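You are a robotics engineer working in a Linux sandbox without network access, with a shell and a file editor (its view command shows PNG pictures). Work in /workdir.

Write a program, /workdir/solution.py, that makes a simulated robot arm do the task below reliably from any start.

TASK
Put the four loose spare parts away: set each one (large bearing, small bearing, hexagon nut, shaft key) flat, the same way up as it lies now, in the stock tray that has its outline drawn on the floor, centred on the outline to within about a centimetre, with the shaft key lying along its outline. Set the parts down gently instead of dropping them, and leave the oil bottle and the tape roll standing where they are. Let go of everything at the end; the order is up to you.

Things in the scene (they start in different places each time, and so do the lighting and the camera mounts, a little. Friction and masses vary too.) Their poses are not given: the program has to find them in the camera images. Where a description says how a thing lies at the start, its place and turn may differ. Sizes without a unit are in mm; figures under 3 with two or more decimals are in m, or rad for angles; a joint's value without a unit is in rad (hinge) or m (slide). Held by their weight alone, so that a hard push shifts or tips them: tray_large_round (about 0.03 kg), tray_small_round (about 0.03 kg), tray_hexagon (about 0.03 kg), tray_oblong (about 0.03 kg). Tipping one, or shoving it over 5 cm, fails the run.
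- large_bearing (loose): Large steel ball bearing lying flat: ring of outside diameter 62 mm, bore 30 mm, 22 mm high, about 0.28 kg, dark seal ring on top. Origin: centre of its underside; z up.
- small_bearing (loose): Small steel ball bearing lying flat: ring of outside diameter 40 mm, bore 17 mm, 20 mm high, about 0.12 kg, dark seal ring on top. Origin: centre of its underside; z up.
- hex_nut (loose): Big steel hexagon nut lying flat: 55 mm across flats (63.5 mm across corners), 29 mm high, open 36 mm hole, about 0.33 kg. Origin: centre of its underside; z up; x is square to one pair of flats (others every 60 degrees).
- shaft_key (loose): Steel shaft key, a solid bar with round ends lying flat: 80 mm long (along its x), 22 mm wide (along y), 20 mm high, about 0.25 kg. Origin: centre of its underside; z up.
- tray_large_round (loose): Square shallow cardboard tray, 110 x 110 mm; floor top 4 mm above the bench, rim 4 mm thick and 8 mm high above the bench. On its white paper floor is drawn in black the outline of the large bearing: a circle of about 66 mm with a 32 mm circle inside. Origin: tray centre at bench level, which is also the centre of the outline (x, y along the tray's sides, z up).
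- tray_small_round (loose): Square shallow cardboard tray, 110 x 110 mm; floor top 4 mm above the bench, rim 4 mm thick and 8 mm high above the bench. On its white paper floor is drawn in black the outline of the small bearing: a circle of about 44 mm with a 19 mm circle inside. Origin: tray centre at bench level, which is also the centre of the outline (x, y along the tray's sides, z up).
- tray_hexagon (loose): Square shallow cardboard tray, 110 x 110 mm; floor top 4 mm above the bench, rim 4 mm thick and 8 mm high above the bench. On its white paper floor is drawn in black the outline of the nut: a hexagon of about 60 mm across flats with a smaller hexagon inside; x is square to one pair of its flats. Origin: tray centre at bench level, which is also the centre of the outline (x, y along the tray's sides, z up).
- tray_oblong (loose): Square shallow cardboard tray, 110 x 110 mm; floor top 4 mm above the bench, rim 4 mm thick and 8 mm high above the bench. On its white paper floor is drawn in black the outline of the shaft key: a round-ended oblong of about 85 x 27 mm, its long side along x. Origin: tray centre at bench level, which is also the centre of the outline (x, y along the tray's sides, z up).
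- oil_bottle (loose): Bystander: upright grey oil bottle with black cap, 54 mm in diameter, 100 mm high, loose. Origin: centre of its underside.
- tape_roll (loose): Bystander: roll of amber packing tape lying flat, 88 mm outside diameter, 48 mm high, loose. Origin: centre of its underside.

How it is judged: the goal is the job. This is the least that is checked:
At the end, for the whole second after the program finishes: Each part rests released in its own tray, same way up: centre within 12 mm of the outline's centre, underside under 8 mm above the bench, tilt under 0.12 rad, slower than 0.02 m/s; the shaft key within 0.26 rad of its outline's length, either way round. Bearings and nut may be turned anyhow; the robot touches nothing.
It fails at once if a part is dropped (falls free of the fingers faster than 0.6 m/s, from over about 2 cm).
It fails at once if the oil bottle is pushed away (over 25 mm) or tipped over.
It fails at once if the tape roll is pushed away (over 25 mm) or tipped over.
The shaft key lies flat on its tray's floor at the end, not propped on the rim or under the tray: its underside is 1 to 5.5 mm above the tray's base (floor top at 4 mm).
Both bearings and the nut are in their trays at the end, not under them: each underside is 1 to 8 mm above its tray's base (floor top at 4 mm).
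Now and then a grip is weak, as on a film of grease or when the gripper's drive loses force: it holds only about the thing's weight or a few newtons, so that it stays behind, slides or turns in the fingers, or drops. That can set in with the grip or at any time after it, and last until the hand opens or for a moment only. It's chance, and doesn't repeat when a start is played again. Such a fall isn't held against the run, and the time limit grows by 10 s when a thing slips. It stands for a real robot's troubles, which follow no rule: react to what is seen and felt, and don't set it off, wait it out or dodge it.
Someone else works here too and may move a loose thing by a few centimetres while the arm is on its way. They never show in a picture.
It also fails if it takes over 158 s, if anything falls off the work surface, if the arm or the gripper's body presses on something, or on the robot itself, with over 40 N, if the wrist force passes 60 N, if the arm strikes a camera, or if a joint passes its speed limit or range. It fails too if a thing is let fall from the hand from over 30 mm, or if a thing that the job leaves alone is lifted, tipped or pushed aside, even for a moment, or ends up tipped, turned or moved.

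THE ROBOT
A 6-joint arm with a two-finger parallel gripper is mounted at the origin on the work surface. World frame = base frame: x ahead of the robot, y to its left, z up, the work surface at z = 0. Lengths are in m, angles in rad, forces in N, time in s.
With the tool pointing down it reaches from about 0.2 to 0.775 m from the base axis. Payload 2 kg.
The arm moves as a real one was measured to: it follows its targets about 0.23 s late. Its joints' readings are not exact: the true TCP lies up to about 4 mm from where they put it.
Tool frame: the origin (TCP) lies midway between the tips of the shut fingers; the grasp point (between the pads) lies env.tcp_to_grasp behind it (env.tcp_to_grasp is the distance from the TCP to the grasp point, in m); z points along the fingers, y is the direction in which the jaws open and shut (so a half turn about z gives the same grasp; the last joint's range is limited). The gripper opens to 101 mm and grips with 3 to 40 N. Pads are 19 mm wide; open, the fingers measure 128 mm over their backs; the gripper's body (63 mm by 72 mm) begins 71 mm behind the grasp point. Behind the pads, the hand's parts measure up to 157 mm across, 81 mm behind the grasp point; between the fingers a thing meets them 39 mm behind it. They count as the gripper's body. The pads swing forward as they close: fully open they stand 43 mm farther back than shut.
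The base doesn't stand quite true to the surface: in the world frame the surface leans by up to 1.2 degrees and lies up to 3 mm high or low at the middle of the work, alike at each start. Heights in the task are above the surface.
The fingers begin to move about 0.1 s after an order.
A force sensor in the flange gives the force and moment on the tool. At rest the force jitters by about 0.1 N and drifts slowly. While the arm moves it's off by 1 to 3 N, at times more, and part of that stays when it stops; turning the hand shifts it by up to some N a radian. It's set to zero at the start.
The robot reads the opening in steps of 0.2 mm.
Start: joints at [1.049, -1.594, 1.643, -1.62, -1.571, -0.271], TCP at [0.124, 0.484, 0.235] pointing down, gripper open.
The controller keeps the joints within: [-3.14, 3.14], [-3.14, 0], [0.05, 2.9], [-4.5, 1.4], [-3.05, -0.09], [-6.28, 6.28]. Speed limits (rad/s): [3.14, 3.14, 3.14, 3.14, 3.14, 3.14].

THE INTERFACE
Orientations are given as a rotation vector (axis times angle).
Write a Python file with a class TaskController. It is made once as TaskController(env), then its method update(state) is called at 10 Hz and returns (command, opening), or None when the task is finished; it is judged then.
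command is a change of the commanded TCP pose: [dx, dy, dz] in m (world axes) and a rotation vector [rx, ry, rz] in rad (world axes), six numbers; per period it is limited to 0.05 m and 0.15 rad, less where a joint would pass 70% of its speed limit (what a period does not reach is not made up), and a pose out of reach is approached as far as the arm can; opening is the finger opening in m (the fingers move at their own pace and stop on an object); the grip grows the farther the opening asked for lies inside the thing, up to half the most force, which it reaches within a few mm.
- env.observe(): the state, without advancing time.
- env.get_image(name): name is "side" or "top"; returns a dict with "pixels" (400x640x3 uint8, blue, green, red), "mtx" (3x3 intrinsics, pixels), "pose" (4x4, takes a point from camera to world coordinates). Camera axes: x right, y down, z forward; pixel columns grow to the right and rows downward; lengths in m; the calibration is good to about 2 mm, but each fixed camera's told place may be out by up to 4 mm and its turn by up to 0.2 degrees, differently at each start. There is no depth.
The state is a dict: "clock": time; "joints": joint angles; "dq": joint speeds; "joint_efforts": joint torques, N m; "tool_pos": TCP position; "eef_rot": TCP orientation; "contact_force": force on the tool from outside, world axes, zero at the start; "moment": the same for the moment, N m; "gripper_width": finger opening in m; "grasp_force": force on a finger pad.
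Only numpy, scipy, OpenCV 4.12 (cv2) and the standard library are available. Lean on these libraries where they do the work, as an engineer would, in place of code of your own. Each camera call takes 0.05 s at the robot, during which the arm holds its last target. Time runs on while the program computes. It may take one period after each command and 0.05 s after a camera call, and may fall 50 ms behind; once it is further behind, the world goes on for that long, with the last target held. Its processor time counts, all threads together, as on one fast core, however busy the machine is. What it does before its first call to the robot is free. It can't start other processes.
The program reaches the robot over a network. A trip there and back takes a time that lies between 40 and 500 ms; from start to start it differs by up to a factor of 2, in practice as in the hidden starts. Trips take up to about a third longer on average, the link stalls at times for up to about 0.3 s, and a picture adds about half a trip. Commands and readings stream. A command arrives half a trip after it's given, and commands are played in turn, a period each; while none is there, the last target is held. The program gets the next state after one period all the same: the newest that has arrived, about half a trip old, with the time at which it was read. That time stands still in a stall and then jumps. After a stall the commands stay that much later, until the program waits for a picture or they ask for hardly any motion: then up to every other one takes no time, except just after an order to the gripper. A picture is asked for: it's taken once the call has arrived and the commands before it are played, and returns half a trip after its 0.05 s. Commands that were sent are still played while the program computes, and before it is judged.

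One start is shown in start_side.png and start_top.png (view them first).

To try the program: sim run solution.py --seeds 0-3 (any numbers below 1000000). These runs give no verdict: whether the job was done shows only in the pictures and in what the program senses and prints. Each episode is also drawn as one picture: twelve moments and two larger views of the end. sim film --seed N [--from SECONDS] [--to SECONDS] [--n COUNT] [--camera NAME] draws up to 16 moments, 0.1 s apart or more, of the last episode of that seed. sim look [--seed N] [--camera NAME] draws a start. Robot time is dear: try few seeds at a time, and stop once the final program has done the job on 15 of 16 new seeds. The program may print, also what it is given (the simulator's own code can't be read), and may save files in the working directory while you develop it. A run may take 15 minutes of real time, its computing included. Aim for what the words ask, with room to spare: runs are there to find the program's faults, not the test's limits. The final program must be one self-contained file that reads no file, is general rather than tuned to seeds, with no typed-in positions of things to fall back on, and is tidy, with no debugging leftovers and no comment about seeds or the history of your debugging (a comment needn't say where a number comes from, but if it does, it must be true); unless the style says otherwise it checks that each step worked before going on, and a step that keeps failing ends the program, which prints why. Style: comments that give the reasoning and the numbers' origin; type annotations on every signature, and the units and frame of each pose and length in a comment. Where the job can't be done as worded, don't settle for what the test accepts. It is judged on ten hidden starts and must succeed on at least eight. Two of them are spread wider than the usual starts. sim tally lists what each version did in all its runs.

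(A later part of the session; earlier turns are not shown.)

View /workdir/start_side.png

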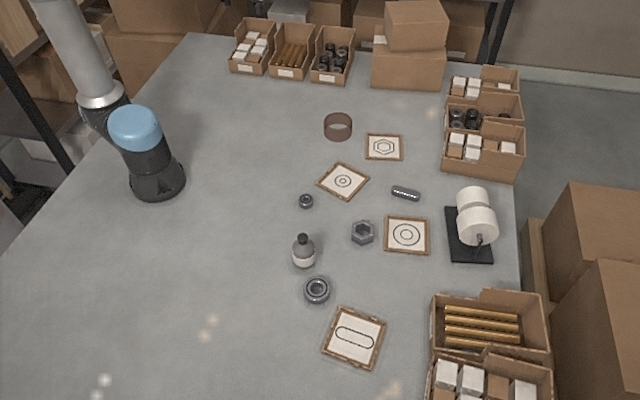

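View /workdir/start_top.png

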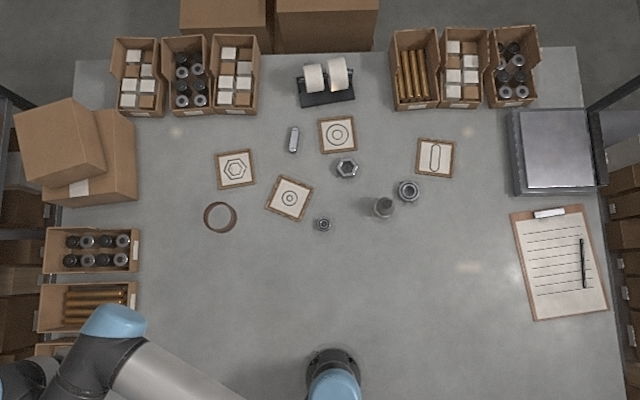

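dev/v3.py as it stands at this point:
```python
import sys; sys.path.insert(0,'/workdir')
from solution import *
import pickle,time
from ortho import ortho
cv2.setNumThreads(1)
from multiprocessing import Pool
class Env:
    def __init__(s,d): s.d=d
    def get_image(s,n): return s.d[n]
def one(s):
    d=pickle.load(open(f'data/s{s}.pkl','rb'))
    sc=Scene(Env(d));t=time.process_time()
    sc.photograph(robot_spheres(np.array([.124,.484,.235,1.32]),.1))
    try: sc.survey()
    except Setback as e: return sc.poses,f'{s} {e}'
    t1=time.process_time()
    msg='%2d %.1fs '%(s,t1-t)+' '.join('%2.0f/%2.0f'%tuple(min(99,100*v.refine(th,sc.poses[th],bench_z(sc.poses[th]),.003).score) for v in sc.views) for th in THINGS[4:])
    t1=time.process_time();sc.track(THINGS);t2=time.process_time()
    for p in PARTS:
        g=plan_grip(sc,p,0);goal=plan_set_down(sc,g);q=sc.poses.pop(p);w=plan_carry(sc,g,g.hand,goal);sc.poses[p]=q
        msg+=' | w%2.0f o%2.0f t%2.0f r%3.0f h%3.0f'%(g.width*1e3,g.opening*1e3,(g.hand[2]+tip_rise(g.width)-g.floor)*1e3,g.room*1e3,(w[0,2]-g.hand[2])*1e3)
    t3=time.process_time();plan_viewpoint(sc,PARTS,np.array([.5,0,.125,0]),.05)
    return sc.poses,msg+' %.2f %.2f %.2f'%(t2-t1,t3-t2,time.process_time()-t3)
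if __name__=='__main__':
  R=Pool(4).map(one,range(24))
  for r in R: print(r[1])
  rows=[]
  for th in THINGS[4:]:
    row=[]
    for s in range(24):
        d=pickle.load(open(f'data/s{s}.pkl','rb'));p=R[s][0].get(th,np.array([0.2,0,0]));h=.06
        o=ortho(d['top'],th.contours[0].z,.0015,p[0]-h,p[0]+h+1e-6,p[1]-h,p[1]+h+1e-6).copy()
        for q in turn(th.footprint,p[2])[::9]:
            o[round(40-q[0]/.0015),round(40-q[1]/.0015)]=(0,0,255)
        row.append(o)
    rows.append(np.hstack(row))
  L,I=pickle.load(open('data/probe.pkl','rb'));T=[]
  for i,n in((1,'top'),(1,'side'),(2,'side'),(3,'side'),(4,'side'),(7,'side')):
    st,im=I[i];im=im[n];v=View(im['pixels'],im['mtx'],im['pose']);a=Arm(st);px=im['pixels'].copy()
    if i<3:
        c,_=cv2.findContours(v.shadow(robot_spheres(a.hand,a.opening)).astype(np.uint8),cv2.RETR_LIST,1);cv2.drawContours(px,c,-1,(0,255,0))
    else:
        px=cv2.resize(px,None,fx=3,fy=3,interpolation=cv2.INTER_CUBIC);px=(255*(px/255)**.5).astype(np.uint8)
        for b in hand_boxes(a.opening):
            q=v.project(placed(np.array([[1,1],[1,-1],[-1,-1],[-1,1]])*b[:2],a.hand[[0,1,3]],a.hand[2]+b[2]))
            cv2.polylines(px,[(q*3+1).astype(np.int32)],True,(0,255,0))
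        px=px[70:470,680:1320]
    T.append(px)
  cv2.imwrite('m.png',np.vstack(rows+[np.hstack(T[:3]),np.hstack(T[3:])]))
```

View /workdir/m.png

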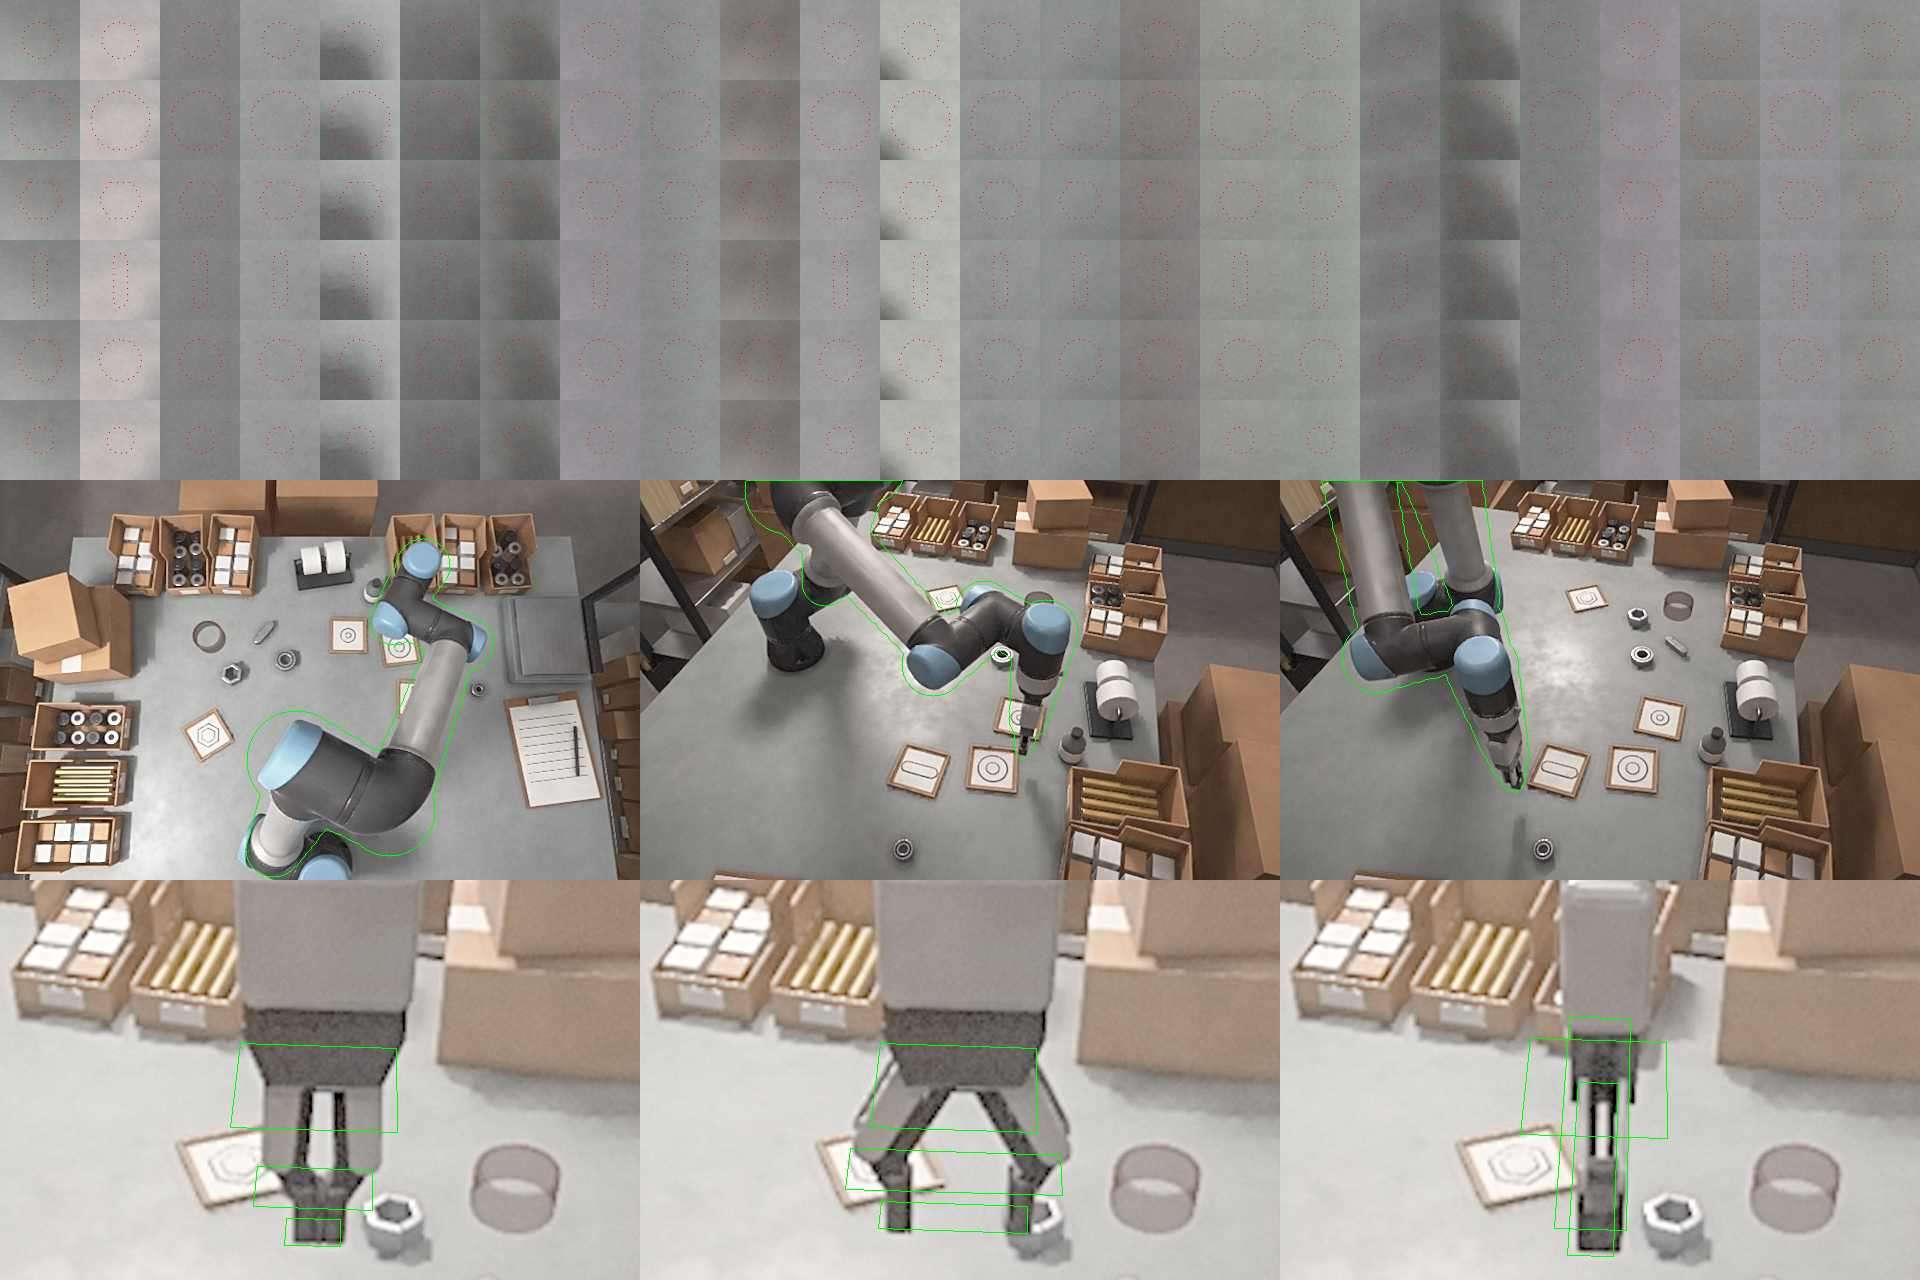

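```bash
cd /workdir; sed -i 's/return sc.poses,/return {k.name:v for k,v in sc.poses.items()},/; s/\.get(th,/.get(th.name,/; s/rows+\[np.hstack(T\[:3\]),np.hstack(T\[3:\])\]/rows/' dev/v3.py; OMP_NUM_THREADS=1 python3 dev/v3.py >/dev/null
cat > dev/touch_tail.py <<'E'

_Base=TaskController
class TaskController(_Base):
    def run(self):
        yield from self.survey()
        arm=self.arm;ob=self.scene.obstacles()
        ob=np.vstack([ob[:,:2]]+[p[None,:2] for p in self.scene.poses.values()])
        G=np.array([(x,y) for x in np.arange(.3,.72,.01) for y in np.arange(-.45,.45,.01) if np.hypot(x,y)<.74])
        G=G[np.linalg.norm(G[:,None]-ob[None],axis=2).min(1)>.04]
        for k,w in enumerate([(.35,.35),(.64,.3),(.64,-.3),(.35,-.35),(.3,0)]):
            p=G[np.linalg.norm(G-w,axis=1).argmin()]
            for o in ([0] if k<4 else SW):
                arm.opening=o
                yield from arm.pause(.5)
                yield from arm.travel(np.r_[p,.005-tip_rise(o),0]); yield from arm.settle()
                f=arm.state['contact_force'][2]
                r=yield from arm.feel_down(-.012-tip_rise(o),.0014,f)
                print('T',r,p.round(2),o,round(arm.hand[2]*1e3,1))
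                yield from arm.step(arm.at_height(arm.hand[2]+.002))
        yield from arm.follow(arm.at_height(.05),.2)
E
(cat solution.py dev/touch_tail.py; echo "SW=[0,.022,.04,.06,.08,.09,.1]") > dev/t1.py; (cat solution.py dev/touch_tail.py; echo "SW=[]") > dev/t2.py
sim run dev/t1.py --seeds 2; sim run dev/t2.py --seeds 12-13
```

View /workdir/m.png

```text
seed 2: stopped at 44.28 s: the force at the wrist passed 60 N (44.28 s, 1.64 s of it while the program computed)
  peaks (forces smoothed over 0.04 s; joint_speed as a share of its limit): {'wrist_N': 60.05, 'joint_speed': 0.24}; upsets: ['large_bearing was moved 19 mm at 22.8 s']
  printed:
    T True [0.35 0.35] 0 -4.8
    T True [0.64 0.33] 0 -2.2
    T True [ 0.56 -0.25] 0 0.8
    T True [ 0.35 -0.35] 0 -0.3
seed 2 drawn, picture: /workdir/pics/film_49_2.png
1 run
seed 12: ran (35.44 s, 1.69 s of it while the program computed)
  peaks (forces smoothed over 0.04 s; joint_speed as a share of its limit): {'wrist_N': 31.75, 'joint_speed': 0.26}
  printed:
    T True [0.35 0.35] 0 -4.8
    T True [0.65 0.26] 0 -1.7
    T True [ 0.64 -0.3 ] 0 1.9
    T True [ 0.37 -0.29] 0 -0.6
     33.9 s  all four parts are in their trays
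seed 13: ran (34.98 s, 1.72 s of it while the program computed)
  peaks (forces smoothed over 0.04 s; joint_speed as a share of its limit): {'wrist_N': 29.43, 'joint_speed': 0.24}; upsets: ['large_bearing was moved 32 mm at 21.8 s']
  printed:
    T True [0.35 0.35] 0 -4.9
    T True [0.65 0.3 ] 0 -1.9
    T True [ 0.64 -0.32] 0 2.1
    T True [ 0.35 -0.35] 0 -0.2
     33.5 s  all four parts are in their trays
seed 12 drawn, picture: /workdir/pics/film_51_12.png
seed 13 drawn, picture: /workdir/pics/film_51_13.png
2 run
```

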